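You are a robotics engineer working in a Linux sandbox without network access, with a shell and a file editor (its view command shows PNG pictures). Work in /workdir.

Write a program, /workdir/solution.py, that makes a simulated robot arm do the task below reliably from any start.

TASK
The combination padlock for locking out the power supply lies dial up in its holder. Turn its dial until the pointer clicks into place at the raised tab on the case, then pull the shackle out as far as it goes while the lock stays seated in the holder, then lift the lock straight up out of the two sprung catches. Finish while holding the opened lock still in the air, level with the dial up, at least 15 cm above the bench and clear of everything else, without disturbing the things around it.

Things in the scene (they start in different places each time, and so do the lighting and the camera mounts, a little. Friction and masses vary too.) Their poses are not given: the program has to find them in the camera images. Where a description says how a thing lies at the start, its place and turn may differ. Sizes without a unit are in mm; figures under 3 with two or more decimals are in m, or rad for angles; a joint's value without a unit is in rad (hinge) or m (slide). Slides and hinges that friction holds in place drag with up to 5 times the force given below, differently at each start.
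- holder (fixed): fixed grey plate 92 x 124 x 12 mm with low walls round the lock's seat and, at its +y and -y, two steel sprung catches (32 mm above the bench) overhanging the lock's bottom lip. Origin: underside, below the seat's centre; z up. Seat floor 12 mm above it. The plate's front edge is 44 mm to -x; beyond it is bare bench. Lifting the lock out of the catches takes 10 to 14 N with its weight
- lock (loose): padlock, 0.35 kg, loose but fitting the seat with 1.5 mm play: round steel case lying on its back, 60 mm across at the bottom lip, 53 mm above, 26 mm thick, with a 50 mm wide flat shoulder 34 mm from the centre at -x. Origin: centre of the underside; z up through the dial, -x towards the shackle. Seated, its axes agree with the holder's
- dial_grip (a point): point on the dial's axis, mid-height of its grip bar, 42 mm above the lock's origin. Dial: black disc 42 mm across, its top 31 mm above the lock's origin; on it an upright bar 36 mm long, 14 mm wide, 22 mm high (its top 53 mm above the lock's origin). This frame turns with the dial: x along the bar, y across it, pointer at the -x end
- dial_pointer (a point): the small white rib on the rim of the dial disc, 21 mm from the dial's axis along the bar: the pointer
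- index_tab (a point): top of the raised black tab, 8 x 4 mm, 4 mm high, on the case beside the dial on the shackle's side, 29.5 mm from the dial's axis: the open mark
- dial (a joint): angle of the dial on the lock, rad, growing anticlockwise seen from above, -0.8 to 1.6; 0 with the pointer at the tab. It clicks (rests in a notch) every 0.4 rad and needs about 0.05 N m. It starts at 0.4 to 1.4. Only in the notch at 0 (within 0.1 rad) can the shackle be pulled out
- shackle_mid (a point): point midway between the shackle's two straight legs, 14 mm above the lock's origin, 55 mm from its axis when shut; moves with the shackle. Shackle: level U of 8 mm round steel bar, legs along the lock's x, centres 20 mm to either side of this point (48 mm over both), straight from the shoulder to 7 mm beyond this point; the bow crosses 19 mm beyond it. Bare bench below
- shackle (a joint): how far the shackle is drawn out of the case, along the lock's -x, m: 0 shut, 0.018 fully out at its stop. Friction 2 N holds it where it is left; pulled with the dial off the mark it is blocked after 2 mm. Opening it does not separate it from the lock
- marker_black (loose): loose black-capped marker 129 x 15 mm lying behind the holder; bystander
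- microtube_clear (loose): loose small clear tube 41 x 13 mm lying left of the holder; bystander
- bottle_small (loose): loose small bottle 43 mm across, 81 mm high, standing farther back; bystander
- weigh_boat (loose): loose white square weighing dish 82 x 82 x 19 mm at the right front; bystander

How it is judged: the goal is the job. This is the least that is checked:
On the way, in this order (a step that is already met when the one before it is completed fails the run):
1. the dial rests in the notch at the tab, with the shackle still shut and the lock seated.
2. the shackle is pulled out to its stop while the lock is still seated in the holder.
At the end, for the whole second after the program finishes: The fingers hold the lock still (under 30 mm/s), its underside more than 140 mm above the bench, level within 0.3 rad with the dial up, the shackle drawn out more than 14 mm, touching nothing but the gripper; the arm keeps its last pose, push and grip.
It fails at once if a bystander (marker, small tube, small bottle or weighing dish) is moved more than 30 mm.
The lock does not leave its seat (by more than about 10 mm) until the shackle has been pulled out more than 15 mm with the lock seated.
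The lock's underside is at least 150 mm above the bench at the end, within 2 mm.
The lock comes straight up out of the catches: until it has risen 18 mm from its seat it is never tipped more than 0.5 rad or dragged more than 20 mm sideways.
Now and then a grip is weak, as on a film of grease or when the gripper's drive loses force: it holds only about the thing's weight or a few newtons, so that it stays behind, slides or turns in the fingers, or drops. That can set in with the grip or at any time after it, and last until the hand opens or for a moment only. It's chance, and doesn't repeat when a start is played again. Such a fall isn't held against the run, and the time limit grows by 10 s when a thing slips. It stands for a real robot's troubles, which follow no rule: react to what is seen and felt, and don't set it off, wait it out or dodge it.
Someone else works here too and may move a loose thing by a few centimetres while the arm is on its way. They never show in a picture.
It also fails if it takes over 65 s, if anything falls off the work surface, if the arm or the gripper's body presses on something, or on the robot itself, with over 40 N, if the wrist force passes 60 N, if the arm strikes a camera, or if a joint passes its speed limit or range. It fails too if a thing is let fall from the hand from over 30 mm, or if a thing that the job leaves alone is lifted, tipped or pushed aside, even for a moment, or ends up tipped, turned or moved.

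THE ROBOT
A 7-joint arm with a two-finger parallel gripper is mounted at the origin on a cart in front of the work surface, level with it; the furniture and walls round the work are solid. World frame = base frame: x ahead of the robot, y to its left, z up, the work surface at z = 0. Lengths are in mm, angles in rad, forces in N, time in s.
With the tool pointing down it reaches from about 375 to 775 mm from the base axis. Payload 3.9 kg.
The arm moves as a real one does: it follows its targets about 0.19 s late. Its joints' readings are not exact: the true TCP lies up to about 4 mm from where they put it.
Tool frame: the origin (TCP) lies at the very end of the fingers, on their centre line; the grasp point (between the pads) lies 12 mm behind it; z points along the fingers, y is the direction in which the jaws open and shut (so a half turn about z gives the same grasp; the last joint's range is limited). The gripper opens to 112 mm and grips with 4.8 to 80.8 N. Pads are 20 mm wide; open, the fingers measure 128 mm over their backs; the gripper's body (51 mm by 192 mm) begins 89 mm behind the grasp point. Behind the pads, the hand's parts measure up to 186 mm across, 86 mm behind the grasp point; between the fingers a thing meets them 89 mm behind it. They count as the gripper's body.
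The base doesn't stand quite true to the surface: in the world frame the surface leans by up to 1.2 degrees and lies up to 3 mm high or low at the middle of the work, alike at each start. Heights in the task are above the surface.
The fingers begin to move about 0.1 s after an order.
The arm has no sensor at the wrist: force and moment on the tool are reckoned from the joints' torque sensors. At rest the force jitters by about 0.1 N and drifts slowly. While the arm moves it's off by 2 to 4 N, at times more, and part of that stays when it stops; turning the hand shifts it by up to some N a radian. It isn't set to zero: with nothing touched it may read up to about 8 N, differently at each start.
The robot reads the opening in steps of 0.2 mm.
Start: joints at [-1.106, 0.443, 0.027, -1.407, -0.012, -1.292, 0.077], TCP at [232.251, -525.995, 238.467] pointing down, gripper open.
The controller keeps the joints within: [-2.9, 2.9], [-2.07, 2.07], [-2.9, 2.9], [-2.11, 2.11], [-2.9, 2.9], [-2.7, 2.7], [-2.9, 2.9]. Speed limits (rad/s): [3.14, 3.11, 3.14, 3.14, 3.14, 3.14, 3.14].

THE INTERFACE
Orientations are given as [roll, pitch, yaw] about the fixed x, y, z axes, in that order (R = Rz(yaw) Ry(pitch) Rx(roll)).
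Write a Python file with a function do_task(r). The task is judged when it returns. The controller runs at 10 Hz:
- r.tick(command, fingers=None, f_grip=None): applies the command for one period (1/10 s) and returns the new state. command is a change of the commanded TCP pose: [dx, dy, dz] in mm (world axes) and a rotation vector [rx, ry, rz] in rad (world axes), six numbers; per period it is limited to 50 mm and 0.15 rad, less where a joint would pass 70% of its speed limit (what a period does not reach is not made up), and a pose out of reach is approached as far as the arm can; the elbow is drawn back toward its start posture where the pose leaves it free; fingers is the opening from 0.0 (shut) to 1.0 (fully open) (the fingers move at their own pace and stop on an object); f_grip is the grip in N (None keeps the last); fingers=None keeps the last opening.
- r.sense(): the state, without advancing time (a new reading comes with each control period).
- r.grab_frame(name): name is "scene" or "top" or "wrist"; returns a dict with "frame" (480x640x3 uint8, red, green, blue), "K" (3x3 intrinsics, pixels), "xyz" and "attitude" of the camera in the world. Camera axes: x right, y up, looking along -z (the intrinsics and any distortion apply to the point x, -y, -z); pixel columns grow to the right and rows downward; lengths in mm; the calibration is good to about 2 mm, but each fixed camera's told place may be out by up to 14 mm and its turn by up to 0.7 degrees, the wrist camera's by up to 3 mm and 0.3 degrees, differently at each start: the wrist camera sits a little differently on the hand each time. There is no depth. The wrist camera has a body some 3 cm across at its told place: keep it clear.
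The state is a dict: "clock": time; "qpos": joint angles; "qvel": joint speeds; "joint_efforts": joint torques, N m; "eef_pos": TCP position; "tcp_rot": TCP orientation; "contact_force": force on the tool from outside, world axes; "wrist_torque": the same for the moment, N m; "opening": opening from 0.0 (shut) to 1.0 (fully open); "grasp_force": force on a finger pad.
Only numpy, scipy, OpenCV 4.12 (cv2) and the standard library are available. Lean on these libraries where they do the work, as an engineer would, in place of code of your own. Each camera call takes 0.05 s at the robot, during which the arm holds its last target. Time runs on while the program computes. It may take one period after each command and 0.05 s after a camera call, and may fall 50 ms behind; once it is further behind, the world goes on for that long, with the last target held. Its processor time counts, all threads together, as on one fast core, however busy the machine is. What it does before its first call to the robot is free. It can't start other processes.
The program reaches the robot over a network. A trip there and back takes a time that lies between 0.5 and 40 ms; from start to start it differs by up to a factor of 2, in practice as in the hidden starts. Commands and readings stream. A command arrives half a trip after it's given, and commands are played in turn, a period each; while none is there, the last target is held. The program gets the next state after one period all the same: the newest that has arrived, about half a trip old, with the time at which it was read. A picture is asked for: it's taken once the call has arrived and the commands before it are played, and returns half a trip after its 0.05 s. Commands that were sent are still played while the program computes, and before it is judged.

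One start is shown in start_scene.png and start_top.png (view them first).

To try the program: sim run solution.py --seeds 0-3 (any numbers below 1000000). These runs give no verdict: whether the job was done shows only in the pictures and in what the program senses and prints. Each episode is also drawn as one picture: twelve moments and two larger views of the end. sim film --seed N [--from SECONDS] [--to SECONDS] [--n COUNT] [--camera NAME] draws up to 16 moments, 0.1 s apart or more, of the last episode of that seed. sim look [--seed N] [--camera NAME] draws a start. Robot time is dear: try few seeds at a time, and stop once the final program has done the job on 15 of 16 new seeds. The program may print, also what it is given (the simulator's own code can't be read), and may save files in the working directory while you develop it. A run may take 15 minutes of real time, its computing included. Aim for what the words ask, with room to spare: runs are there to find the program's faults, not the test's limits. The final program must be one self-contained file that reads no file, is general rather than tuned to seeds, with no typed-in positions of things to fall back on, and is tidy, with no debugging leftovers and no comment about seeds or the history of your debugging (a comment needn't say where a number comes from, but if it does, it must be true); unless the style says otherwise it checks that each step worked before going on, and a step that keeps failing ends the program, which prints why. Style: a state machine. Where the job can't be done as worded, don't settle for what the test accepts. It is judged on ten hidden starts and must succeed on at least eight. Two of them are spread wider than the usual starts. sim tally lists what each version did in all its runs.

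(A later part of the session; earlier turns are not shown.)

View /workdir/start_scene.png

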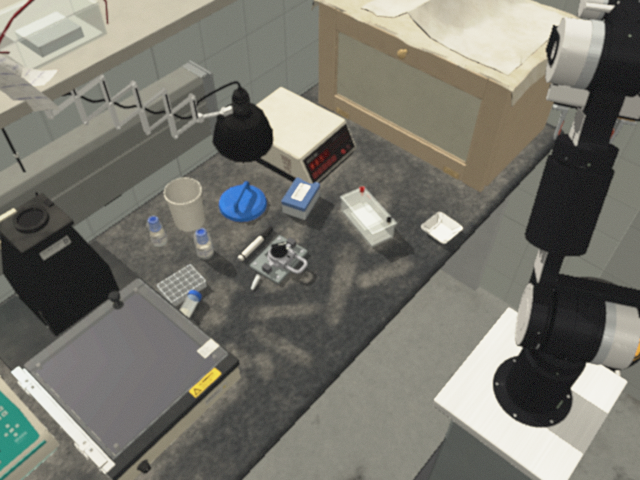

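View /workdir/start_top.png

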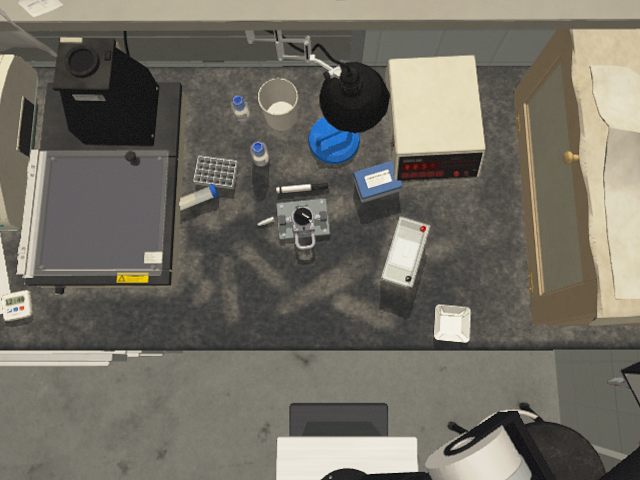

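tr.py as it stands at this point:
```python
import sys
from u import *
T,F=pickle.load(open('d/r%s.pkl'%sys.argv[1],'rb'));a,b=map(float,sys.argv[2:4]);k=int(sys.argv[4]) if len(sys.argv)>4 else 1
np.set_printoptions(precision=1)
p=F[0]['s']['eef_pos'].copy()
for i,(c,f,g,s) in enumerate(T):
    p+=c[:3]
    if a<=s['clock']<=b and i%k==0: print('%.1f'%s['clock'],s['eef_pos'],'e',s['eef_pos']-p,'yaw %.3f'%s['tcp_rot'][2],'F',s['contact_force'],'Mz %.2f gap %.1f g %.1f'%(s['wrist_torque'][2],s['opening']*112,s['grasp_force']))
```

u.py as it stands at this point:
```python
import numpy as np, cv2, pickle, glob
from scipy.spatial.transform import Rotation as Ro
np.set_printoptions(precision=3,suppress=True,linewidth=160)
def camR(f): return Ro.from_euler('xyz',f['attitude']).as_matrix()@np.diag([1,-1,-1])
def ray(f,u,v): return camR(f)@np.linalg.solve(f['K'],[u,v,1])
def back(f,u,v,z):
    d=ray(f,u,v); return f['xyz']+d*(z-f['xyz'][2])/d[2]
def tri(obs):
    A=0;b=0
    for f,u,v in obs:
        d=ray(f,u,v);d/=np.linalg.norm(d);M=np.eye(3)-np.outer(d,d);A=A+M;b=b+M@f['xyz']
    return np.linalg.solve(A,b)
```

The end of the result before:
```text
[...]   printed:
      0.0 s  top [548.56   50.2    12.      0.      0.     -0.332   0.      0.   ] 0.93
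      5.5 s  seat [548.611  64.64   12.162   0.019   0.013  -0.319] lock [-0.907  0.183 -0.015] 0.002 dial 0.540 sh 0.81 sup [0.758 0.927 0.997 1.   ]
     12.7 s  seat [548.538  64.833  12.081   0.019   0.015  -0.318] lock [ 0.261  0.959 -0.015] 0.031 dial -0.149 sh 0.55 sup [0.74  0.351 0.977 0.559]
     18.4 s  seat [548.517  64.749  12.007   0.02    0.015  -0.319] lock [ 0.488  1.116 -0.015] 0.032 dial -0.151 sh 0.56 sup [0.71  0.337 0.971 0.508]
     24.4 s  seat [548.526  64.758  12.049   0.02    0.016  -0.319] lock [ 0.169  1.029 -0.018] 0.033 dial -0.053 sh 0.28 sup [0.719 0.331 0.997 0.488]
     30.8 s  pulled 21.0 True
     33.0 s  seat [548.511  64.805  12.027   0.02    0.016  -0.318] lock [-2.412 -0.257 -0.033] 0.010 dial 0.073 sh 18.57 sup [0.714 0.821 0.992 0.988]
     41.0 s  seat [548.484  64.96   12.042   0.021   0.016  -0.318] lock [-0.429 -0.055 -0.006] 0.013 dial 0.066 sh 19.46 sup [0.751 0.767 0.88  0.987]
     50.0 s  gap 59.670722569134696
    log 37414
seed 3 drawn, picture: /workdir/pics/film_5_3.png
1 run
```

```bash
cd /workdir; python3 tr.py 37414 5 13; python3 tr.py 37414 24 52; cat > fr.py <<'E'
import sys
from u import *
T,F=pickle.load(open('d/r%s.pkl'%sys.argv[1],'rb'))
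a=[cv2.putText(cv2.resize(f['frame'][90:380,100:440,::-1],None,fx=1.4,fy=1.4),'%d %.1f'%(i,f['s']['clock']),(5,20),0,.7,(0,255,0),2) for i,f in enumerate(F) if f['name']=='wrist' and i]
if len(sys.argv)>2: a=a[int(sys.argv[2]):]
a=a[:16]
while len(a)%4:a.append(a[0]*0)
cv2.imwrite('m.png',np.vstack([np.hstack(a[i:i+4]) for i in range(0,len(a),4)]))
E
python3 fr.py 37414
```

View /workdir/m.png

```text
5.0 [506.3  66.4  84.8] e [  0.6 -12.2  -0.8] yaw -0.330 F [-2.2  0.2 -0.3] Mz -0.03 gap 112.0 g 0.0
5.1 [507.   71.6  85.4] e [ 1.3 -7.  -0.1] yaw -0.323 F [ 0.9 -0.2  0.5] Mz 0.01 gap 112.0 g 0.0
5.2 [507.5  76.6  85.9] e [ 1.8 -2.   0.4] yaw -0.317 F [ 0.5  1.5 -1. ] Mz 0.05 gap 112.0 g 0.0
5.3 [506.8  78.2  86.1] e [ 1.1 -0.5  0.6] yaw -0.317 F [ 0.1  1.8 -1. ] Mz 0.06 gap 112.0 g 0.0
5.4 [506.4  78.3  86.2] e [ 0.7 -0.3  0.6] yaw -0.318 F [ 0.3  1.1 -0.9] Mz 0.04 gap 112.0 g 0.0
5.5 [506.1  78.2  86.2] e [ 0.4 -0.4  0.6] yaw -0.318 F [ 0.5  1.  -1. ] Mz 0.05 gap 112.0 g 0.0
5.7 [506.   78.2  86.2] e [-2.1  0.4  0.7] yaw -0.317 F [ 1.1  1.  -0.7] Mz 0.06 gap 112.0 g 0.0
5.8 [506.5  78.2  86.2] e [-7.6  2.6  0.9] yaw -0.305 F [ 1.4  0.7 -0.3] Mz 0.05 gap 107.0 g 0.0
5.9 [508.9  77.7  86.3] e [-13.6   5.    1.3] yaw -0.267 F [ 0.   0.6 -1.6] Mz 0.02 gap 95.4 g 0.0
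6.0 [513.6  76.7  86.1] e [-17.9   7.2   1.4] yaw -0.201 F [-0.1  0.9 -0.4] Mz 0.02 gap 83.1 g 0.0
6.1 [521.   74.8  85.8] e [-18.9   8.2   1.4] yaw -0.108 F [0.2 1.6 0.2] Mz 0.07 gap 70.6 g 0.0
6.2 [529.2  72.   85.4] e [-16.8   7.6   1.2] yaw -0.006 F [-0.2  1.2  0.9] Mz 0.05 gap 58.0 g 0.0
6.3 [536.8  69.1  85. ] e [-11.4   5.6   0.9] yaw 0.088 F [ 0.1 -0.2  0.6] Mz -0.00 gap 45.7 g 0.0
6.4 [542.5  67.   84.7] e [-5.8  3.5  0.5] yaw 0.157 F [-0.3  1.3 -0.5] Mz 0.07 gap 37.4 g 0.0
6.5 [545.5  65.7  84.4] e [-2.8  2.1  0.3] yaw 0.194 F [-0.8 -0.1  1.1] Mz 0.02 gap 36.2 g 0.0
6.6 [547.   65.8  84.6] e [-1.3  2.2  0.4] yaw 0.213 F [-0.9  1.3  1.8] Mz 0.05 gap 36.0 g 0.0
6.7 [548.1  65.4  84.7] e [-0.2  1.8  0.6] yaw 0.222 F [-0.9  1.7  2.5] Mz 0.06 gap 36.0 g 0.0
6.8 [548.7  62.1  84.9] e [ 0.5 -1.4  0.8] yaw 0.222 F [-0.8  0.6  2. ] Mz 0.04 gap 36.0 g 0.0
6.9 [548.7  61.2  84.9] e [ 0.4 -2.3  0.7] yaw 0.220 F [-1.7  0.7  1.1] Mz 0.04 gap 36.0 g 0.0
7.0 [548.6  61.8  84.9] e [ 0.3 -1.8  0.7] yaw 0.221 F [-2.   0.7  1.1] Mz 0.04 gap 36.0 g 0.0
7.1 [548.5  62.4  84.8] e [ 0.2 -1.1  0.7] yaw 0.222 F [-2.  -0.1  1.4] Mz -0.00 gap 36.0 g 0.0
7.2 [548.4  62.8  84.8] e [ 0.1 -0.7  0.7] yaw 0.222 F [-1.7 -0.4  1.1] Mz -0.02 gap 36.0 g 0.0
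7.3 [548.4  63.   84.8] e [ 0.1 -0.5  0.7] yaw 0.222 F [-1.5 -0.3  1.1] Mz -0.01 gap 36.0 g 0.0
7.4 [548.3  63.2  84.8] e [ 0.1 -0.4  1.9] yaw 0.223 F [-1.7 -0.4  1.2] Mz -0.01 gap 36.0 g 0.0
7.5 [548.1  63.1  84.4] e [-0.1 -0.5  4.9] yaw 0.223 F [-1.5 -0.6  0.7] Mz -0.02 gap 36.0 g 0.0
7.6 [547.1  62.9  83. ] e [-1.1 -0.8  8.4] yaw 0.223 F [-0.4 -1.2  1. ] Mz -0.05 gap 36.0 g 0.0
7.7 [548.   63.1  80.4] e [-0.2 -0.7 11.4] yaw 0.222 F [0.1 0.2 2.2] Mz 0.00 gap 36.0 g 0.0
7.8 [550.   63.6  76.6] e [ 1.9 -0.4 13.7] yaw 0.222 F [-1.1  0.4 -0.2] Mz 0.02 gap 36.0 g 0.0
7.9 [550.5  63.8  71.2] e [ 2.4 -0.3 14.1] yaw 0.222 F [0.  0.1 0.1] Mz 0.01 gap 36.0 g 0.0
8.0 [549.4  63.8  64.8] e [ 1.3 -0.4 12.5] yaw 0.222 F [-0.   0.5 -0.2] Mz 0.03 gap 36.0 g 0.0
8.1 [548.7  63.9  58.9] e [ 0.7 -0.4 10. ] yaw 0.222 F [-0.9 -0.1  0.5] Mz -0.01 gap 36.0 g 0.0
8.2 [548.4  63.9  54.1] e [ 0.3 -0.4  6.4] yaw 0.222 F [-0.7 -1.  -0.8] Mz -0.04 gap 36.0 g 0.0
8.3 [548.2  63.9  50.8] e [ 0.1 -0.4  3.1] yaw 0.222 F [-0.7 -0.1 -0.5] Mz -0.00 gap 36.0 g 0.0
8.4 [548.1  63.9  49.2] e [ 0.1 -0.4  1.5] yaw 0.222 F [-0.3 -0.6 -0.4] Mz -0.03 gap 36.0 g 0.0
8.5 [547.9  64.   48.5] e [-0.1 -0.4  0.9] yaw 0.223 F [-0.8 -0.7 -0.3] Mz -0.03 gap 36.0 g 0.0
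8.6 [547.5  63.9  48.2] e [-0.5 -0.5  0.5] yaw 0.223 F [-0.4 -0.3 -0.9] Mz -0.00 gap 36.0 g 0.0
8.7 [547.   63.8  47.9] e [-1.  -0.6  0.3] yaw 0.223 F [-0.5  0.1 -0.8] Mz 0.01 gap 31.0 g 0.0
8.8 [546.6  63.7  47.6] e [-1.5 -0.6 -0. ] yaw 0.223 F [-0.7  0.7 -0.8] Mz 0.03 gap 19.4 g 0.0
8.9 [546.7  63.6  47.6] e [-1.3 -0.8 -0.1] yaw 0.222 F [0.4 0.6 0.4] Mz -0.03 gap 14.7 g 14.3
9.0 [547.   63.6  47.6] e [-1.1 -0.7 -0. ] yaw 0.222 F [ 1.3  0.6 -1. ] Mz -0.03 gap 14.4 g 14.4
9.1 [547.3  63.6  47.6] e [-0.8 -0.7 -0. ] yaw 0.222 F [-0.2  0.1 -1.8] Mz 0.02 gap 14.2 g 24.0
9.2 [547.7  63.6  47.7] e [-0.4 -0.7  0. ] yaw 0.222 F [-0.1 -0.6 -3.5] Mz -0.01 gap 14.0 g 24.4
9.3 [547.9  63.6  47.8] e [-0.1 -0.7  0.1] yaw 0.222 F [-0.5 -1.4 -4.8] Mz -0.04 gap 14.0 g 24.7
9.4 [548.1  63.6  47.8] e [ 0.  -0.7  0.1] yaw 0.222 F [ 0.1 -1.4 -5.7] Mz -0.06 gap 14.0 g 25.0
9.5 [548.2  63.7  47.9] e [ 0.2 -0.6  0.2] yaw 0.220 F [-0.7 -1.6 -6.3] Mz -0.00 gap 14.0 g 24.9
9.6 [548.3  63.8  47.9] e [ 0.3 -0.6  0.2] yaw 0.205 F [-1.  -1.7 -6.4] Mz 0.02 gap 14.0 g 24.9
9.7 [547.9  63.9  47.9] e [-0.2 -0.5  0.3] yaw 0.175 F [-1.2 -1.2 -6.4] Mz 0.05 gap 14.0 g 24.9
9.8 [547.6  64.   47.9] e [-0.4 -0.3  0.3] yaw 0.132 F [-1.7 -1.4 -5.5] Mz 0.04 gap 14.0 g 24.9
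9.9 [547.6  64.1  47.9] e [-0.4 -0.2  0.3] yaw 0.077 F [-1.7 -1.5 -5.4] Mz 0.02 gap 14.0 g 24.9
10.0 [547.7  64.1  48. ] e [-0.4 -0.2  0.3] yaw 0.014 F [-2.  -1.3 -4.7] Mz 0.03 gap 14.0 g 24.9
10.1 [548.2  64.   48.1] e [ 0.2 -0.4  0.4] yaw -0.053 F [ 0.1 -1.1 -6.3] Mz 0.09 gap 14.0 g 24.9
10.2 [548.9  63.8  48.3] e [ 0.8 -0.5  0.6] yaw -0.121 F [ 1.  -2.7 -4.6] Mz 0.16 gap 14.0 g 25.0
10.3 [549.1  64.   48.3] e [ 1.  -0.4  0.6] yaw -0.184 F [ 1.  -3.3 -5.9] Mz 0.35 gap 14.0 g 25.1
10.4 [549.2  64.2  48.3] e [ 1.2 -0.1  0.7] yaw -0.240 F [ 0.2 -2.2 -7. ] Mz 0.50 gap 14.0 g 25.3
10.5 [549.   64.2  48.3] e [ 1.  -0.1  0.6] yaw -0.288 F [-1.3 -2.  -5.6] Mz -0.04 gap 14.0 g 24.9
10.6 [549.   64.2  48.3] e [ 0.9 -0.1  0.6] yaw -0.319 F [-0.2 -0.6 -5.6] Mz 0.01 gap 14.0 g 24.9
10.7 [548.8  64.1  48.3] e [ 0.8 -0.2  0.6] yaw -0.336 F [ 0.7 -1.3 -6.1] Mz 0.02 gap 14.0 g 25.0
10.8 [548.8  64.2  48.3] e [ 0.8 -0.2  0.7] yaw -0.343 F [ 1.6 -1.4 -6.1] Mz 0.01 gap 14.0 g 25.0
10.9 [548.6  64.1  48.3] e [ 0.6 -0.2  0.7] yaw -0.347 F [ 1.3 -1.4 -5.3] Mz 0.01 gap 14.0 g 25.0
11.0 [548.6  64.2  48.3] e [ 0.5 -0.1  0.7] yaw -0.349 F [ 1.3 -1.8 -5.3] Mz 0.02 gap 14.0 g 25.0
11.1 [548.   66.   48.1] e [-0.   1.6  0.4] yaw -0.348 F [-0.1  0.6 -0.3] Mz 0.01 gap 18.9 g 0.0
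11.2 [548.3  66.4  47.9] e [0.2 2.1 0.2] yaw -0.346 F [0.1 0.4 0. ] Mz 0.01 gap 30.5 g 0.0
11.3 [548.6  65.6  47.7] e [0.6 1.2 0.1] yaw -0.346 F [-0.2  0.3 -0.6] Mz 0.00 gap 35.3 g 0.0
11.4 [548.6  64.8  47.5] e [ 0.6  0.5 -5.8] yaw -0.347 F [-0.2  0.5 -0.5] Mz 0.02 gap 36.0 g 0.0
11.5 [548.3  64.3  48.2] e [  0.2  -0.1 -17.7] yaw -0.347 F [-0.5  0.5 -2.2] Mz -0.01 gap 36.0 g 0.0
11.6 [545.8  63.7  53.4] e [ -2.2  -0.7 -25. ] yaw -0.348 F [-0.9  1.1 -0.8] Mz 0.01 gap 36.0 g 0.0
11.7 [544.7  63.4  63.7] e [ -3.3  -1.  -20.5] yaw -0.348 F [-1.  -0.3 -0.7] Mz -0.02 gap 36.0 g 0.0
11.8 [546.9  63.7  75.2] e [ 5.5 -2.7 -9.1] yaw -0.347 F [-0.2 -0.5  0.7] Mz -0.03 gap 36.0 g 0.0
11.9 [547.3  63.5  82.3] e [20.5 -7.4 -2.2] yaw -0.348 F [ 0.1  0.1 -0.6] Mz 0.00 gap 41.0 g 0.0
12.0 [540.7  64.9  85.1] e [ 28.6 -10.6   0.4] yaw -0.345 F [ 1.1 -1.   0.3] Mz 0.00 gap 52.6 g 0.0
12.1 [527.5  70.9  85. ] e [22.  -6.7  0.3] yaw -0.334 F [ 0.3 -0.8 -1. ] Mz -0.02 gap 64.9 g 0.0
12.2 [516.2  75.2  85.8] e [10.7 -2.4  1.1] yaw -0.324 F [1.  0.7 0.4] Mz 0.05 gap 77.4 g 0.0
12.3 [509.8  77.   86.3] e [ 4.3 -0.6  1.5] yaw -0.319 F [0.5 0.2 0.2] Mz 0.02 gap 90.0 g 0.0
12.4 [507.3  77.3  86. ] e [ 1.7 -0.2  1.3] yaw -0.318 F [-0.1 -0.3  0.5] Mz -0.01 gap 102.3 g 0.0
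12.5 [506.3  77.3  85.5] e [ 0.7 -0.3  0.8] yaw -0.317 F [-0.4 -0.3 -0. ] Mz -0.01 gap 110.6 g 0.0
12.6 [505.8  77.1  85.2] e [ 0.3 -0.5  0.5] yaw -0.318 F [ 0.2  0.8 -0.1] Mz 0.03 gap 111.8 g 0.0
12.7 [505.7  76.9  85.2] e [ 0.1 -0.6  0.5] yaw -0.318 F [ 0.1  0.3 -0.5] Mz 0.01 gap 112.0 g 0.0
12.8 [505.6  76.7  85.4] e [-6.8  1.3  0.8] yaw -0.318 F [-0.3  0.4 -0. ] Mz 0.01 gap 112.0 g 0.0
12.9 [506.2  76.7  85.7] e [-21.4   6.    1.3] yaw -0.321 F [-1.3  1.  -2. ] Mz 0.03 gap 107.0 g 0.0
24.0 [510.7  76.9  86.4] e [3.9 0.2 1.7] yaw -0.289 F [0.3 0.5 0.9] Mz 0.03 gap 90.0 g 0.0
24.1 [508.3  77.   86.1] e [1.6 0.4 1.4] yaw -0.287 F [ 0.8  1.1 -0.2] Mz 0.07 gap 102.3 g 0.0
24.2 [507.4  76.7  85.5] e [0.6 0.  0.8] yaw -0.287 F [-0.5  0.9  0.2] Mz 0.03 gap 110.6 g 0.0
24.3 [507.1  76.4  85.3] e [ 0.3 -0.3  0.6] yaw -0.287 F [-0.6  1.6  0.4] Mz 0.05 gap 111.8 g 0.0
24.4 [507.   76.2  85.2] e [ 0.2 -0.5  0.6] yaw -0.287 F [-0.5  1.5  0.5] Mz 0.05 gap 112.0 g 0.0
24.6 [507.   76.1  85.3] e [ 6.2 -2.4  0.5] yaw -0.287 F [-0.3  1.4  0.5] Mz 0.05 gap 112.0 g 0.0
24.7 [505.3  75.7  85.2] e [10.6 -4.4  0.3] yaw -0.284 F [-0.3  0.2  0.6] Mz 0.02 gap 107.0 g 0.0
24.8 [500.4  77.8  85.4] e [ 5.7 -2.4  0.5] yaw -0.283 F [-0.1  0.9 -1.1] Mz 0.01 gap 95.4 g 0.0
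24.9 [496.8  78.4  86. ] e [ 2.1 -1.7  1.1] yaw -0.285 F [-0.8  0.7 -0.6] Mz 0.02 gap 83.1 g 0.0
25.0 [495.6  79.3  86.1] e [ 0.8 -0.9  1.2] yaw -0.285 F [-0.2  1.5  0. ] Mz 0.05 gap 70.8 g 0.0
25.1 [495.1  79.6  85.9] e [ 0.4 -0.5  0.9] yaw -0.285 F [-0.4  2.3  0. ] Mz 0.06 gap 66.5 g 0.0
25.2 [494.9  79.6  85.7] e [ 0.2 -0.5  0.8] yaw -0.286 F [-0.3  2.   0.2] Mz 0.07 gap 66.1 g 0.0
25.3 [494.9  79.8  85.7] e [ 0.2 -0.3  1.6] yaw -0.286 F [-0.2  2.   0. ] Mz 0.07 gap 66.1 g 0.0
25.4 [494.9  80.   85.7] e [ 0.2 -0.2  3.7] yaw -0.286 F [-0.6  1.9  0.1] Mz 0.06 gap 66.1 g 0.0
25.5 [495.5  80.4  85.5] e [0.8 0.1 6.9] yaw -0.286 F [-0.2  1.6 -0. ] Mz 0.05 gap 66.1 g 0.0
25.6 [495.9  80.6  84.9] e [ 1.3  0.2 10.6] yaw -0.286 F [-0.3  1.3 -0.2] Mz 0.04 gap 66.1 g 0.0
25.7 [496.2  80.8  82.2] e [ 1.6  0.2 13.1] yaw -0.286 F [-0.1  0.3  1.5] Mz 0.01 gap 66.1 g 0.0
25.8 [495.7  80.8  77. ] e [ 1.2  0.1 13.6] yaw -0.286 F [0.5 1.5 0.5] Mz 0.07 gap 66.1 g 0.0
25.9 [495.3  80.4  70.9] e [ 0.8 -0.4 13.7] yaw -0.287 F [-0.1 -0.   1.1] Mz -0.00 gap 66.1 g 0.0
26.0 [495.   79.5  64.8] e [ 0.6 -1.4 13.9] yaw -0.288 F [-0.2  1.1 -1.5] Mz 0.04 gap 66.1 g 0.0
26.1 [494.9  79.2  58.5] e [ 0.5 -1.9 13.9] yaw -0.289 F [-0.2  2.1  0.1] Mz 0.06 gap 66.1 g 0.0
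26.2 [494.7  79.8  52.2] e [ 0.4 -1.5 13.7] yaw -0.288 F [-0.3  0.7 -0.2] Mz 0.01 gap 66.1 g 0.0
26.3 [494.5  80.4  45.9] e [ 0.3 -1.  13.2] yaw -0.287 F [-0.2  0.9 -0.8] Mz 0.03 gap 66.1 g 0.0
26.4 [494.4  80.7  39.8] e [ 0.2 -0.8 12.3] yaw -0.287 F [0.2 0.1 1.3] Mz -0.00 gap 66.1 g 0.0
26.5 [494.3  81.   34.2] e [ 0.2 -0.6 11. ] yaw -0.286 F [ 0.5  1.7 -0.6] Mz 0.06 gap 66.1 g 0.0
26.6 [494.2  81.1  29.1] e [ 0.1 -0.5  9.2] yaw -0.286 F [0.5 0.4 0.8] Mz 0.02 gap 66.1 g 0.0
26.7 [494.3  81.3  24.8] e [ 0.2 -0.4  7.1] yaw -0.286 F [0.3 0.2 0.3] Mz 0.01 gap 66.1 g 0.1
26.8 [494.2  81.4  21.4] e [ 0.1 -0.3  4.5] yaw -0.286 F [ 0.2 -0.7  0.2] Mz -0.04 gap 66.1 g 0.1
26.9 [494.2  81.4  19.2] e [ 0.1 -0.3  2.3] yaw -0.286 F [ 0.6 -0.6  1.1] Mz -0.02 gap 66.1 g 0.2
27.0 [494.2  81.5  18.2] e [ 0.1 -0.3  1.2] yaw -0.286 F [0.8 0.3 0.9] Mz 0.01 gap 66.1 g 0.2
27.1 [494.2  81.5  17.9] e [ 0.1 -0.3  0.9] yaw -0.286 F [0.7 0.2 0.8] Mz -0.00 gap 66.1 g 0.2
27.2 [494.2  81.4  17.8] e [ 0.1 -0.3  0.8] yaw -0.286 F [ 0.8 -0.1  0.9] Mz -0.00 gap 66.1 g 0.2
27.3 [494.1  81.6  17.7] e [-0.  -0.2  0.7] yaw -0.286 F [-0.1  0.   0.3] Mz -0.01 gap 60.9 g 0.3
27.4 [494.   81.7  17.6] e [-0.1 -0.1  0.6] yaw -0.286 F [-0.4 -0.   0.2] Mz -0.01 gap 49.5 g 0.3
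27.5 [494.   81.5  17.5] e [-0.1 -0.2  0.6] yaw -0.286 F [-0.2  0.8  0.5] Mz 0.04 gap 47.4 g 15.0
27.6 [493.9  81.5  17.5] e [-0.2 -0.2  0.6] yaw -0.286 F [0.8 0.6 0.3] Mz 0.05 gap 47.4 g 15.0
27.7 [493.9  81.5  17.5] e [-0.2 -0.3  0.6] yaw -0.286 F [1.1 0.5 0.3] Mz 0.06 gap 47.1 g 29.9
27.8 [493.9  81.5  17.5] e [-0.2 -0.3  0.5] yaw -0.286 F [0.7 0.7 0.8] Mz 0.05 gap 47.1 g 29.9
27.9 [493.8  81.4  17.4] e [-0.3 -0.3  0.5] yaw -0.286 F [1.2 0.6 1.4] Mz 0.07 gap 47.1 g 29.9
28.0 [493.8  81.5  17.4] e [ 1.3 -0.8  0.5] yaw -0.286 F [1.6 0.7 1.4] Mz 0.08 gap 47.1 g 29.9
28.1 [493.8  81.5  17.5] e [ 2.8 -1.2  0.5] yaw -0.286 F [ 0.7 -0.4  1. ] Mz 0.03 gap 47.1 g 29.9
28.2 [493.8  81.5  17.3] e [ 4.3 -1.6  0.3] yaw -0.286 F [ 1.8 -1.4  2.6] Mz 0.01 gap 47.1 g 29.9
28.3 [492.7  82.   16.6] e [ 4.7 -1.6 -0.4] yaw -0.285 F [ 3.8 -0.6  5.4] Mz 0.08 gap 47.1 g 29.9
28.4 [491.2  82.4  15.8] e [ 4.8 -1.6 -1.2] yaw -0.284 F [ 5.3 -0.4  9.2] Mz 0.07 gap 47.1 g 29.9
28.5 [490.9  82.4  15.6] e [ 6.  -2.1 -1.5] yaw -0.284 F [ 8.6 -1.3  8.5] Mz -0.02 gap 47.1 g 29.9
28.6 [489.9  82.8  15.7] e [ 6.6 -2.2 -1.5] yaw -0.285 F [ 9.5 -0.9  6.6] Mz -0.00 gap 47.1 g 29.9
28.7 [488.3  83.3  15.6] e [ 6.5 -2.1 -1.5] yaw -0.284 F [ 8.8 -0.1  6.7] Mz 0.00 gap 47.1 g 29.9
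28.8 [486.7  83.8  15.6] e [ 6.4 -2.  -1.6] yaw -0.284 F [8.7 0.5 6.2] Mz 0.02 gap 47.1 g 29.9
28.9 [485.2  84.3  15.5] e [ 6.4 -2.  -1.6] yaw -0.284 F [9.5 0.1 5. ] Mz 0.03 gap 47.1 g 29.9
29.0 [483.6  84.8  15.5] e [ 6.4 -1.9 -1.7] yaw -0.284 F [ 9.5 -0.1  5.3] Mz 0.02 gap 47.1 g 29.9
29.1 [482.   85.3  15.5] e [ 6.4 -1.8 -1.7] yaw -0.284 F [9.  0.6 5.2] Mz 0.03 gap 47.1 g 29.9
29.2 [480.5  85.8  15.5] e [ 6.3 -1.8 -1.8] yaw -0.284 F [8.5 1.  4.1] Mz 0.04 gap 47.1 g 29.9
29.3 [478.9  86.4  15.5] e [ 5.4 -1.5 -1.8] yaw -0.284 F [7.7 1.1 4.4] Mz 0.03 gap 47.1 g 29.9
29.4 [477.7  86.8  15.5] e [ 4.7 -1.2 -1.8] yaw -0.284 F [8.5 0.8 4.9] Mz 0.04 gap 47.1 g 29.9
29.5 [476.8  87.1  15.5] e [ 4.4 -1.1 -1.8] yaw -0.284 F [9.1 1.1 4.3] Mz 0.08 gap 47.1 g 29.9
29.6 [476.1  87.3  15.5] e [ 4.3 -1.  -1.8] yaw -0.284 F [9.4 1.4 4.3] Mz 0.09 gap 47.1 g 29.9
29.7 [475.5  87.5  15.5] e [ 4.2 -1.  -1.8] yaw -0.284 F [9.9 1.4 4.7] Mz 0.10 gap 47.1 g 29.9
29.8 [474.9  87.7  15.5] e [ 4.2 -1.  -1.8] yaw -0.284 F [9.4 1.6 4.7] Mz 0.11 gap 47.1 g 29.9
29.9 [474.3  87.9  15.5] e [ 4.2 -0.9 -1.8] yaw -0.284 F [9.6 1.4 5.1] Mz 0.10 gap 47.1 g 29.9
30.0 [473.9  88.   15.5] e [ 4.3 -1.  -1.8] yaw -0.284 F [10.6  0.9  4.5] Mz 0.10 gap 47.1 g 29.9
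30.1 [473.9  88.   15.6] e [ 4.9 -1.1 -1.7] yaw -0.284 F [11.6  0.6  4.4] Mz 0.08 gap 47.1 g 29.9
30.2 [473.9  88.   15.7] e [ 5.5 -1.3 -1.6] yaw -0.284 F [12.7  0.2  3.8] Mz 0.06 gap 47.1 g 29.9
30.3 [473.9  88.1  15.9] e [ 6.1 -1.4 -1.5] yaw -0.284 F [14.1 -1.1  3. ] Mz -0.00 gap 47.1 g 29.9
30.4 [473.9  88.1  16. ] e [ 6.7 -1.6 -1.4] yaw -0.285 F [15.3 -1.3  2.2] Mz -0.02 gap 47.1 g 29.9
30.5 [473.9  88.1  16.1] e [ 7.2 -1.7 -1.3] yaw -0.285 F [16.1 -1.9  1.4] Mz -0.07 gap 47.1 g 29.9
30.6 [473.9  88.2  16.2] e [ 7.8 -1.8 -1.2] yaw -0.285 F [17.3 -2.4  0.6] Mz -0.09 gap 47.1 g 29.9
30.7 [473.9  88.2  16.3] e [ 8.4 -2.  -1.1] yaw -0.285 F [18.5 -2.9  0.5] Mz -0.13 gap 47.1 g 29.9
30.8 [473.9  88.2  16.5] e [ 9.  -2.1 -0.9] yaw -0.285 F [19.5 -3.1 -0.2] Mz -0.15 gap 47.1 g 29.9
30.9 [473.9  88.2  16.6] e [ 0.1  0.5 -0.7] yaw -0.286 F [19.9 -3.6 -0.2] Mz -0.18 gap 47.1 g 29.9
31.0 [474.   88.3  16.7] e [ 0.2  0.6 -0.6] yaw -0.286 F [13.7 -3.7  0.6] Mz -0.20 gap 47.1 g 29.9
31.1 [470.2  88.3  17. ] e [-3.6  0.5 -0.2] yaw -0.285 F [ 0.1 -0.7  0.3] Mz 0.02 gap 52.1 g 0.0
31.2 [470.3  88.   17.3] e [-3.5  0.3  0. ] yaw -0.285 F [1.1 0.4 0.8] Mz 0.05 gap 62.7 g 0.0
31.3 [472.2  87.4  17.8] e [-1.6 -0.4  0.5] yaw -0.286 F [0.2 0.3 0. ] Mz 0.01 gap 65.6 g 0.0
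31.4 [473.   86.6  18. ] e [-0.7 -1.1 -3. ] yaw -0.287 F [-0.1  0.3 -0.1] Mz 0.02 gap 66.1 g 0.0
31.5 [472.9  86.8  18.3] e [ -0.9  -1.  -12.2] yaw -0.287 F [ 0.1  0.7 -0.4] Mz 0.02 gap 66.1 g 0.0
31.6 [471.4  86.8  19.9] e [ -2.4  -1.  -23.6] yaw -0.287 F [-0.5 -0.1 -0.7] Mz 0.00 gap 66.1 g 0.0
31.7 [471.3  87.4  28. ] e [ -2.5  -0.3 -29.7] yaw -0.286 F [-0.3 -0.1 -0.3] Mz -0.00 gap 66.1 g 0.0
< truncated lines 157-183 >
....7] yaw 0.913 F [-0.1  0.3 -1.5] Mz 0.02 gap 80.5 g 0.0
34.6 [537.5  65.5  84.9] e [-4.3  0.3  0.8] yaw 1.018 F [-1.5 -1.  -1.5] Mz 0.01 gap 80.5 g 0.0
34.7 [539.7  64.7  84.8] e [-3.2 -0.1  0.8] yaw 1.107 F [-1.3 -1.1 -1. ] Mz 0.01 gap 80.5 g 0.0
34.8 [541.3  64.2  84.7] e [-1.9 -0.6  0.7] yaw 1.176 F [-0.5 -0.5  0. ] Mz 0.02 gap 80.5 g 0.0
34.9 [542.4  63.8  84.7] e [-0.8 -0.9  0.7] yaw 1.221 F [-1.5 -1.4 -0.5] Mz 0.05 gap 80.5 g 0.0
35.0 [543.3  63.9  84.8] e [ 0.1 -0.8  0.7] yaw 1.247 F [-1.  -1.4 -1. ] Mz 0.01 gap 80.5 g 0.0
35.1 [544.2  62.6  84.9] e [ 1.  -2.1  0.8] yaw 1.257 F [-1.5 -1.3 -0.6] Mz 0.04 gap 80.5 g 0.0
35.2 [543.9  62.1  84.8] e [ 0.7 -2.6  0.7] yaw 1.258 F [-1.2 -1.1 -0.4] Mz 0.03 gap 80.5 g 0.0
35.3 [543.7  62.7  84.8] e [ 0.4 -2.   0.7] yaw 1.260 F [-2.4 -1.3 -0.4] Mz 0.07 gap 80.5 g 0.0
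35.4 [543.5  63.6  84.7] e [ 0.3 -1.1  0.7] yaw 1.261 F [-2.  -1.3  0.5] Mz 0.05 gap 80.5 g 0.0
35.5 [543.4  64.1  84.7] e [ 0.2 -0.6  0.7] yaw 1.262 F [-2.  -1.4  0.9] Mz 0.05 gap 80.5 g 0.0
35.6 [543.3  64.3  84.7] e [ 0.1 -0.4  0.6] yaw 1.262 F [-1.8 -1.3  0.7] Mz 0.04 gap 80.5 g 0.0
35.7 [543.3  64.4  84.7] e [ 0.1 -0.3  1.4] yaw 1.262 F [-1.5 -1.5  0.8] Mz 0.02 gap 80.5 g 0.0
35.8 [543.2  64.4  84.5] e [-0.  -0.4  3.4] yaw 1.262 F [-1.3 -1.6  0.9] Mz 0.02 gap 80.5 g 0.0
35.9 [542.4  64.2  83.6] e [-0.7 -0.7  5.8] yaw 1.262 F [-1. -1.  1.] Mz 0.02 gap 80.5 g 0.0
36.0 [541.9  64.1  81.5] e [-1.2 -0.9  8.2] yaw 1.262 F [-1.5 -1.1  0.1] Mz 0.03 gap 80.5 g 0.0
36.1 [543.2  64.4  78.7] e [ 0.1 -0.7 10.4] yaw 1.262 F [-1.3 -0.9 -0.2] Mz 0.03 gap 80.5 g 0.0
36.2 [544.7  64.8  75.1] e [ 1.7 -0.4 12.5] yaw 1.262 F [-2.3 -0.7  0.1] Mz 0.08 gap 80.5 g 0.0
36.3 [545.6  65.2  70.5] e [ 2.6 -0.2 13.9] yaw 1.262 F [-2.5 -0.8  1. ] Mz 0.09 gap 80.5 g 0.0
36.4 [544.6  65.1  64.4] e [ 1.6 -0.4 13.9] yaw 1.262 F [-1.8  1.2  0.8] Mz 0.10 gap 80.5 g 0.0
36.5 [543.9  65.2  58.2] e [ 1.  -0.5 13.6] yaw 1.262 F [-1.4 -0.2  0.9] Mz 0.04 gap 80.5 g 0.0
36.6 [543.5  65.3  52. ] e [ 0.7 -0.5 13.1] yaw 1.262 F [ 0.  -1.3  0.4] Mz -0.03 gap 80.5 g 0.0
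36.7 [543.2  65.4  46. ] e [ 0.5 -0.5 12.3] yaw 1.262 F [-0.9 -0.8  1.1] Mz 0.01 gap 80.5 g 0.0
36.8 [543.   65.5  40.4] e [ 0.3 -0.6 10.9] yaw 1.262 F [-0.9 -2.4  0.2] Mz -0.01 gap 80.5 g 0.0
36.9 [542.9  65.6  35.3] e [ 0.2 -0.5  9.2] yaw 1.262 F [-1.1 -1.6  0.2] Mz 0.00 gap 80.5 g 0.0
37.0 [542.8  65.7  30.9] e [ 0.1 -0.5  7.1] yaw 1.262 F [-1.  -0.7  0.2] Mz 0.02 gap 80.5 g 0.0
37.1 [542.7  65.8  27.6] e [ 0.  -0.4  4.5] yaw 1.262 F [0.2 0.1 1. ] Mz -0.01 gap 80.5 g 0.0
37.2 [542.7  65.8  25.4] e [ 0.  -0.4  2.3] yaw 1.262 F [ 0.7 -0.2  0.6] Mz -0.03 gap 80.5 g 0.0
37.3 [542.7  65.8  24.8] e [-0.  -0.4  1.7] yaw 1.262 F [-1.9  0.4 13.6] Mz 0.01 gap 80.5 g 4.9
37.4 [542.6  65.8  24.8] e [-0.   0.1 -1. ] yaw 1.262 F [-0.8  0.3  9.9] Mz 0.01 gap 80.5 g 3.5
37.5 [542.5  65.7  24.9] e [-0.1  0.  -0.9] yaw 1.263 F [3.1 0.6 6.3] Mz 0.02 gap 80.5 g 2.5
37.6 [542.3  65.7  25. ] e [-0.4 -0.1 -5.1] yaw 1.263 F [4.1 0.9 5.7] Mz 0.05 gap 80.5 g 2.2
37.7 [541.3  65.4  25.3] e [ -1.4  -0.3 -15.6] yaw 1.262 F [ 0.2 -1.2  0.7] Mz -0.02 gap 80.5 g 0.1
37.8 [539.   64.8  27.5] e [ -3.7  -0.9 -27.4] yaw 1.261 F [-1.6 -0.8 -1. ] Mz 0.04 gap 80.5 g 0.0
37.9 [539.7  64.8  37.2] e [ -3.   -0.9 -31.7] yaw 1.261 F [-1.7  0.7 -1.2] Mz 0.08 gap 80.5 g 0.0
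38.0 [541.4  65.1  51.8] e [ -1.2  -0.6 -27.9] yaw 1.262 F [-2.6  0.  -0.1] Mz 0.10 gap 80.5 g 0.0
38.1 [542.6  65.3  66.2] e [ -0.   -0.4 -17.8] yaw 1.262 F [-0.4 -1.   1.2] Mz -0.00 gap 80.5 g 0.0
38.2 [543.2  65.4  76.9] e [ 0.9 -0.4 -7.2] yaw 1.262 F [-1.3 -2.8  0.2] Mz -0.01 gap 80.5 g 0.0
38.3 [543.1  65.5  82.2] e [ 1.9 -0.7 -1.8] yaw 1.259 F [-1.  -3.7  0.5] Mz -0.03 gap 85.5 g 0.0
38.4 [542.2  65.6  83.7] e [ 2.8 -1.1 -0.4] yaw 1.236 F [ 0.1 -1.6 -0.2] Mz -0.03 gap 97.1 g 0.0
38.5 [540.9  65.8  84.1] e [ 3.7 -1.5 -0. ] yaw 1.193 F [-1.  -2.6  0.2] Mz -0.02 gap 108.7 g 0.0
38.6 [539.2  66.2  84.7] e [ 4.6 -1.9  0.5] yaw 1.128 F [-0.4 -1.1 -0.7] Mz 0.00 gap 111.5 g 0.0
38.7 [537.1  66.9  85.4] e [ 5.5 -2.1  1.2] yaw 1.043 F [ 0.3 -0.5  1. ] Mz -0.02 gap 112.0 g 0.0
38.8 [535.7  67.9  86.5] e [ 7.3 -2.1  2.2] yaw 0.940 F [-2.3 -0.7  0.2] Mz 0.05 gap 112.0 g 0.0
38.9 [533.7  69.   87.4] e [ 8.7 -2.   3. ] yaw 0.823 F [-1.9 -1.1 -0.1] Mz 0.01 gap 112.0 g 0.0
39.0 [530.7  70.1  88.1] e [ 9.1 -1.9  3.7] yaw 0.696 F [0.  0.3 0.8] Mz 0.01 gap 112.0 g 0.0
39.1 [527.7  71.2  89. ] e [ 9.5 -1.8  4.5] yaw 0.563 F [-0.1  0.4  1.5] Mz 0.02 gap 112.0 g 0.0
39.2 [524.7  72.4  90.2] e [ 9.7 -1.5  5.6] yaw 0.428 F [ 0.  -1.7  1.6] Mz -0.07 gap 112.0 g 0.0
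39.3 [521.8  73.7  91.4] e [ 9.8 -1.2  6.9] yaw 0.294 F [1.2 0.9 0.5] Mz 0.03 gap 112.0 g 0.0
39.4 [518.7  74.8  91.7] e [ 9.4 -0.9  7.1] yaw 0.165 F [ 0.1  2.2 -0. ] Mz 0.10 gap 112.0 g 0.0
39.5 [515.7  75.7  91.8] e [ 8.6 -0.6  7.1] yaw 0.045 F [-0.2  1.5 -0.9] Mz 0.06 gap 112.0 g 0.0
39.6 [513.   76.7  91.7] e [ 7.6 -0.1  7.1] yaw -0.061 F [-1.1 -0.1  2.8] Mz -0.02 gap 112.0 g 0.0
39.7 [510.8  77.4  91.7] e [6.5 0.2 7. ] yaw -0.152 F [0.  0.1 0.6] Mz -0.01 gap 112.0 g 0.0
39.8 [509.   78.   91.7] e [5.1 0.7 7. ] yaw -0.221 F [-0.6 -0.7  0.9] Mz -0.04 gap 112.0 g 0.0
39.9 [507.8  78.3  91.6] e [3.9 1.  6.9] yaw -0.267 F [-1.6 -0.3  1. ] Mz -0.04 gap 112.0 g 0.0
40.0 [507.   78.1  90.8] e [3.1 0.9 6.1] yaw -0.293 F [-0.6 -0.9  0.7] Mz -0.06 gap 112.0 g 0.0
40.1 [505.6  78.2  89.4] e [1.7 0.9 4.7] yaw -0.305 F [0.3 0.3 0. ] Mz 0.01 gap 112.0 g 0.0
40.2 [504.6  79.   87.7] e [0.6 1.8 3. ] yaw -0.305 F [-0.7 -0.1 -0.4] Mz -0.01 gap 112.0 g 0.0
40.3 [504.   78.7  86.1] e [0.1 1.5 1.4] yaw -0.306 F [-0.9  0.1  0.2] Mz -0.02 gap 112.0 g 0.0
40.4 [503.6  77.8  84.8] e [-0.3  0.5  0.1] yaw -0.307 F [-0.7 -0.5 -0.6] Mz -0.03 gap 112.0 g 0.0
40.5 [503.3  77.   83.6] e [-0.7 -0.2 -1.1] yaw -0.308 F [-0.2 -1.1 -0.3] Mz -0.03 gap 112.0 g 0.0
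40.6 [503.   76.6  82.8] e [-0.9 -0.6 -1.9] yaw -0.309 F [-0.2 -0.9 -0.3] Mz -0.04 gap 112.0 g 0.0
40.7 [503.2  76.6  83.3] e [-0.7 -0.6 -1.4] yaw -0.309 F [-0.8 -0.7 -0. ] Mz -0.05 gap 112.0 g 0.0
40.8 [503.6  76.7  84.2] e [-0.3 -0.6 -0.5] yaw -0.309 F [-1.9 -0.1  0.3] Mz -0.04 gap 112.0 g 0.0
40.9 [503.8  76.8  84.8] e [-0.1 -0.5  0.1] yaw -0.309 F [-1.8  0.2  0.5] Mz -0.03 gap 112.0 g 0.0
41.0 [503.9  76.8  85.1] e [-0.  -0.4  0.4] yaw -0.309 F [-1.5  0.   0.3] Mz -0.03 gap 112.0 g 0.0
41.2 [504.   76.9  85.3] e [-0.4 -0.2  0.6] yaw -0.308 F [-1.4  0.   0.2] Mz -0.04 gap 112.0 g 0.0
41.3 [504.1  76.8  85.3] e [-1.4  0.   0.6] yaw -0.305 F [-1.5  0.1  0. ] Mz -0.05 gap 107.0 g 0.0
41.4 [504.6  76.7  85.3] e [-2.7  0.5  0.6] yaw -0.283 F [ 0.8  0.6 -0.9] Mz 0.04 gap 95.4 g 0.0
41.5 [505.7  76.4  85.3] e [-4.   1.   0.6] yaw -0.240 F [-0.2  0.4 -0.3] Mz 0.01 gap 83.8 g 0.0
41.6 [507.4  75.9  85.2] e [-5.1  1.4  0.7] yaw -0.174 F [ 0.2  1.1 -0.3] Mz 0.04 gap 81.0 g 0.0
41.7 [509.6  75.3  85.2] e [-6.1  1.7  0.7] yaw -0.089 F [-1.5  0.1  0.3] Mz -0.02 gap 80.5 g 0.0
41.8 [512.4  74.4  85.1] e [-6.7  1.9  0.6] yaw 0.015 F [-0.6 -0.2 -0.3] Mz -0.01 gap 80.5 g 0.0
41.9 [515.4  73.5  84.8] e [-7.3  2.1  0.4] yaw 0.132 F [-0.9 -0.6  1.3] Mz -0.03 gap 80.5 g 0.0
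42.0 [518.7  72.4  84.4] e [-7.7  2.1  0. ] yaw 0.259 F [-1.6 -0.9  0.8] Mz -0.04 gap 80.5 g 0.0
42.1 [521.9  71.2  83.7] e [-8.   2.1 -0.6] yaw 0.392 F [-0.1 -2.1 -1.7] Mz -0.08 gap 80.5 g 0.0
42.2 [523.9  69.9  82.9] e [-9.4  1.9 -1.4] yaw 0.528 F [-2.3 -0.3  1. ] Mz 0.01 gap 80.5 g 0.0
42.3 [527.6  68.8  83.1] e [-9.   1.8 -1.1] yaw 0.662 F [-1.5 -0.5 -1.6] Mz 0.01 gap 80.5 g 0.0
42.4 [531.3  67.8  83.6] e [-8.1  1.7 -0.5] yaw 0.792 F [-0.4  1.1  0.6] Mz 0.05 gap 80.5 g 0.0
42.5 [534.8  66.9  84.5] e [-7.   1.4  0.4] yaw 0.912 F [-2.1 -1.  -1.6] Mz 0.03 gap 80.5 g 0.0
42.6 [538.1  66.   85.7] e [-5.5  1.2  1.6] yaw 1.019 F [-0.6  0.3  0.8] Mz 0.02 gap 80.5 g 0.0
42.7 [540.9  65.3  86.8] e [-3.8  0.8  2.7] yaw 1.110 F [-1.9 -0.1  0.9] Mz 0.07 gap 80.5 g 0.0
42.8 [543.2  64.7  87.9] e [-2.   0.3  3.8] yaw 1.180 F [-0.9  0.1 -0.1] Mz 0.05 gap 80.5 g 0.0
42.9 [544.4  64.3  88. ] e [-0.7 -0.1  3.9] yaw 1.225 F [-1.8 -1.7 -1.1] Mz 0.02 gap 80.5 g 0.0
43.0 [545.   64.2  87.8] e [-0.1 -0.2  3.8] yaw 1.250 F [-2.3 -1.7 -0.5] Mz 0.05 gap 80.5 g 0.0
43.1 [545.9  64.   87. ] e [ 0.8 -0.4  2.9] yaw 1.262 F [-2.  -0.9 -1.3] Mz 0.04 gap 80.5 g 0.0
43.2 [546.1  62.2  86. ] e [ 0.9 -2.1  1.9] yaw 1.264 F [-1.4 -1.   0.1] Mz 0.03 gap 80.5 g 0.0
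43.3 [545.7  62.1  85.2] e [ 0.6 -2.2  1.1] yaw 1.264 F [-1.4 -0.9  1.4] Mz 0.04 gap 80.5 g 0.0
43.4 [545.5  62.9  84.9] e [ 0.4 -1.5  0.8] yaw 1.265 F [-1.8 -0.9  0.7] Mz 0.05 gap 80.5 g 0.0
43.5 [545.4  63.5  84.8] e [ 0.2 -0.8  0.7] yaw 1.265 F [-1.6 -1.3  1. ] Mz 0.03 gap 80.5 g 0.0
43.6 [545.3  63.9  84.7] e [ 0.1 -0.5  0.6] yaw 1.266 F [-1.6 -0.9  1. ] Mz 0.04 gap 80.5 g 0.0
43.7 [545.3  64.   84.7] e [ 0.1 -0.4  1.4] yaw 1.266 F [-1.8 -1.4  0.8] Mz 0.04 gap 80.5 g 0.0
43.8 [545.2  64.   84.5] e [ 0.  -0.4  3.4] yaw 1.266 F [-2.1 -0.9  0.6] Mz 0.07 gap 80.5 g 0.0
43.9 [544.4  63.9  83.6] e [-0.6 -0.6  5.8] yaw 1.266 F [-2.2 -0.8  0.7] Mz 0.06 gap 80.5 g 0.0
44.0 [544.   63.8  81.7] e [-1.1 -0.8  8.3] yaw 1.266 F [-1.7 -1.1  1.5] Mz 0.04 gap 80.5 g 0.0
44.1 [545.6  64.2  79. ] e [ 0.6 -0.6 10.7] yaw 1.265 F [-2.8 -1.4  1.4] Mz 0.07 gap 80.5 g 0.0
44.2 [547.3  64.6  75.5] e [ 2.4 -0.3 12.9] yaw 1.265 F [-0.8 -0.1  0.5] Mz 0.05 gap 80.5 g 0.0
44.3 [547.   64.7  70.3] e [ 2.1 -0.3 13.6] yaw 1.265 F [-1.2 -0.4  0.5] Mz 0.04 gap 80.5 g 0.0
44.4 [546.1  64.7  64.2] e [ 1.2 -0.5 13.7] yaw 1.265 F [-1.1 -0.7  0.6] Mz 0.03 gap 80.5 g 0.0
44.5 [545.6  64.8  58.1] e [ 0.8 -0.5 13.5] yaw 1.265 F [-2.8 -1.6  0.1] Mz 0.07 gap 80.5 g 0.0
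44.6 [545.3  64.9  52. ] e [ 0.6 -0.6 13.1] yaw 1.265 F [-2.7  0.1 -0.2] Mz 0.10 gap 80.5 g 0.0
44.7 [545.1  65.   46. ] e [ 0.4 -0.6 12.2] yaw 1.265 F [-0.8 -0.2 -0.9] Mz 0.02 gap 80.5 g 0.0
44.8 [544.9  65.2  40.4] e [ 0.3 -0.5 10.9] yaw 1.265 F [-0.6 -0.1  0.1] Mz 0.02 gap 80.5 g 0.0
44.9 [544.8  65.3  35.3] e [ 0.2 -0.5  9.2] yaw 1.265 F [-2.3 -1.1 -0.1] Mz 0.07 gap 80.5 g 0.0
45.0 [544.7  65.4  30.9] e [ 0.1 -0.5  7.1] yaw 1.265 F [-1.9 -1.  -0.2] Mz 0.05 gap 80.5 g 0.0
45.1 [544.6  65.4  27.6] e [ 0.  -0.4  4.5] yaw 1.265 F [-2.6 -1.3 -0.2] Mz 0.07 gap 80.5 g 0.0
45.2 [544.6  65.5  25.4] e [ 0.  -0.4  2.3] yaw 1.265 F [-2.2 -1.6 -0.6] Mz 0.04 gap 80.5 g 0.0
45.3 [544.5  65.5  24.3] e [-0.  -0.4  1.2] yaw 1.265 F [-1.3 -1.1 -0.8] Mz 0.03 gap 80.5 g 0.0
45.4 [544.5  65.5  23.9] e [-0.1 -0.4  0.8] yaw 1.266 F [-1.4 -0.5  1.8] Mz 0.05 gap 80.5 g 1.1
45.5 [544.4  65.5  23.9] e [-0.2 -0.4  0.8] yaw 1.266 F [-0.8 -0.1  2.8] Mz 0.05 gap 80.5 g 1.8
45.6 [546.1  65.   23.9] e [ 1.5 -0.9  0.8] yaw 1.266 F [ 9.2 -4.4  1.7] Mz -0.05 gap 75.5 g 4.1
45.7 [548.4  64.   24.6] e [ 3.5 -1.8  1.5] yaw 1.265 F [ 5.2 -2.9 10.3] Mz 0.04 gap 64.2 g 7.4
45.8 [547.5  64.4  24.7] e [ 2.4 -1.3  1.6] yaw 1.265 F [ 0.4 -1.2 18.8] Mz 0.04 gap 61.3 g 16.5
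45.9 [547.1  64.6  24.7] e [ 2.  -1.1  1.6] yaw 1.265 F [-0.2 -0.9 13.8] Mz 0.05 gap 60.4 g 16.0
46.0 [547.   64.6  24.7] e [ 2.  -1.1  1.6] yaw 1.265 F [-1.6 -0.8 16.2] Mz 0.03 gap 60.4 g 17.8
46.1 [547.   64.6  24.7] e [ 1.9 -1.1  1.6] yaw 1.265 F [-1.6 -0.8 15.7] Mz 0.05 gap 59.7 g 71.8
46.2 [547.   64.6  24.7] e [ 1.9 -1.1  1.6] yaw 1.265 F [-1.8 -0.9 15.7] Mz 0.05 gap 59.7 g 71.8
46.3 [547.   64.6  24.7] e [ 1.9 -1.1  1.6] yaw 1.265 F [-1.8 -0.9 15.7] Mz 0.04 gap 59.7 g 71.8
46.4 [547.   64.6  24.7] e [ 1.9 -1.1  1.3] yaw 1.265 F [-1.6 -0.8 15.5] Mz 0.05 gap 59.7 g 71.8
46.5 [547.   64.7  24.7] e [ 1.9 -1.   0.3] yaw 1.266 F [-1.  -1.  13.1] Mz 0.05 gap 59.7 g 71.2
46.6 [546.9  64.6  24.8] e [ 1.8 -1.  -1.3] yaw 1.265 F [ 0.7 -1.4  7.1] Mz 0.06 gap 59.7 g 70.9
46.7 [546.6  64.7  24.9] e [ 1.5 -0.9 -3.2] yaw 1.265 F [ 2.8 -1.2  0.2] Mz 0.05 gap 59.7 g 70.5
46.8 [544.4  65.2  25.1] e [-0.7 -0.3 -5.3] yaw 1.265 F [ 1.8 -0.3 -4.7] Mz -0.02 gap 59.7 g 70.2
46.9 [544.2  65.4  25.8] e [-1.  -0.1 -7.2] yaw 1.265 F [  5.2  -1.  -10.7] Mz -0.17 gap 59.7 g 70.0
47.0 [544.1  65.   26.6] e [-1.1 -0.4 -8.9] yaw 1.265 F [ 5.3 -0.7 -9.3] Mz -0.14 gap 59.7 g 70.0
47.1 [544.   64.8  27.9] e [ -1.2  -0.5 -10.4] yaw 1.265 F [ 6.  -1.3 -9.2] Mz -0.17 gap 59.7 g 70.0
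47.2 [543.7  64.8  30.2] e [ -1.6  -0.5 -10.6] yaw 1.265 F [ 2.  -0.1 -5.8] Mz 0.00 gap 59.7 g 70.0
47.3 [541.3  65.3  33. ] e [ -4.    0.1 -10.1] yaw 1.265 F [-2.3 -0.2 -6.1] Mz 0.03 gap 59.7 g 70.0
47.4 [542.4  64.6  37.5] e [-2.9 -0.6 -7.7] yaw 1.265 F [-1.3 -0.9 -4. ] Mz 0.04 gap 59.7 g 70.0
47.5 [544.1  64.4  41.7] e [-1.2 -0.7 -5. ] yaw 1.265 F [-1.  -1.  -3.5] Mz 0.03 gap 59.7 g 70.0
47.6 [544.7  64.6  44.6] e [-0.6 -0.5 -3.1] yaw 1.265 F [-2.  -2.4 -3.3] Mz 0.03 gap 59.7 g 70.0
47.7 [545.   64.7  46.6] e [-0.3 -0.4 -1.5] yaw 1.265 F [-1.1 -2.3 -3.7] Mz -0.01 gap 59.7 g 70.0
47.8 [545.2  64.7  47.8] e [-0.1 -0.4 -0.3] yaw 1.265 F [-0.9 -1.8 -3.5] Mz -0.00 gap 59.7 g 70.0
47.9 [545.3  64.7  48.4] e [-0.  -0.4  0.3] yaw 1.265 F [-0.8 -0.7 -3.6] Mz 0.01 gap 59.7 g 70.0
48.0 [545.2  64.7  48.5] e [-0.1 -0.4  0.5] yaw 1.265 F [-0.9 -1.2 -3.9] Mz 0.00 gap 59.7 g 70.0
48.2 [545.3  64.7  48.8] e [ 0.  -0.3 -1.1] yaw 1.265 F [-0.9 -1.1 -4.1] Mz 0.01 gap 59.7 g 70.0
48.3 [545.2  64.7  49. ] e [-0.1 -0.4 -5.8] yaw 1.265 F [-0.7 -0.8 -4.3] Mz -0.00 gap 59.7 g 70.0
48.4 [545.   64.7  51.1] e [ -0.3  -0.4 -11.3] yaw 1.265 F [-0.2 -0.3 -3.6] Mz -0.01 gap 59.7 g 70.0
48.5 [545.1  64.7  55.9] e [ -0.2  -0.4 -16.3] yaw 1.265 F [-1.8  1.  -3.8] Mz 0.09 gap 59.7 g 70.0
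48.6 [545.2  64.7  63.3] e [ -0.1  -0.4 -20.6] yaw 1.265 F [-1.9 -0.4 -3.5] Mz 0.06 gap 59.7 g 70.0
48.7 [545.4  64.7  72.9] e [  0.1  -0.4 -23.8] yaw 1.265 F [-1.8 -1.1 -4.3] Mz 0.04 gap 59.7 g 70.0
48.8 [545.5  64.7  84.1] e [  0.2  -0.3 -26.1] yaw 1.266 F [-0.9 -0.3 -3.9] Mz 0.03 gap 59.7 g 70.0
48.9 [545.6  64.8  96.6] e [  0.3  -0.3 -27.4] yaw 1.266 F [-1.7 -0.2 -3.9] Mz 0.06 gap 59.7 g 70.0
49.0 [545.6  64.8 109.8] e [  0.3  -0.3 -27.7] yaw 1.267 F [ 0.5 -0.9 -5. ] Mz -0.04 gap 59.7 g 70.0
49.1 [545.7  64.8 123.3] e [  0.4  -0.3 -27. ] yaw 1.268 F [-0.4 -1.8 -5.4] Mz -0.02 gap 59.7 g 70.0
49.2 [545.6  64.9 136.6] e [  0.3  -0.2 -25.3] yaw 1.267 F [-1.9 -2.  -4.6] Mz 0.03 gap 59.7 g 70.0
49.3 [545.6  64.9 149.3] e [  0.3  -0.2 -22.5] yaw 1.266 F [-1.2 -1.8 -2.3] Mz 0.01 gap 59.7 g 70.0
49.4 [545.6  64.9 160.7] e [  0.3  -0.1 -18.7] yaw 1.266 F [ 0.3 -0.7 -1.9] Mz -0.03 gap 59.7 g 70.0
49.5 [545.5  65.  170.4] e [  0.2  -0.1 -13.9] yaw 1.265 F [-0.6 -1.1 -4.7] Mz -0.01 gap 59.7 g 70.0
49.6 [545.4  65.  178. ] e [ 0.1 -0.1 -8.1] yaw 1.265 F [-1.1 -1.  -3.7] Mz 0.02 gap 59.7 g 70.0
49.7 [545.4  65.  183. ] e [ 0.1 -0.1 -3.1] yaw 1.265 F [-0.6 -1.  -2.9] Mz -0.01 gap 59.7 g 70.0
49.8 [545.3  65.  185.3] e [ 0.  -0.1 -0.8] yaw 1.265 F [-0.4 -1.8 -3. ] Mz -0.02 gap 59.7 g 70.0
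49.9 [545.2  65.  186.1] e [-0.1 -0.1 -0. ] yaw 1.265 F [-0.8 -1.6 -3.4] Mz -0.01 gap 59.7 g 70.0
50.0 [545.2  65.  186.3] e [-0.1 -0.1  0.2] yaw 1.265 F [-0.7 -1.6 -3.6] Mz -0.01 gap 59.7 g 70.0
```

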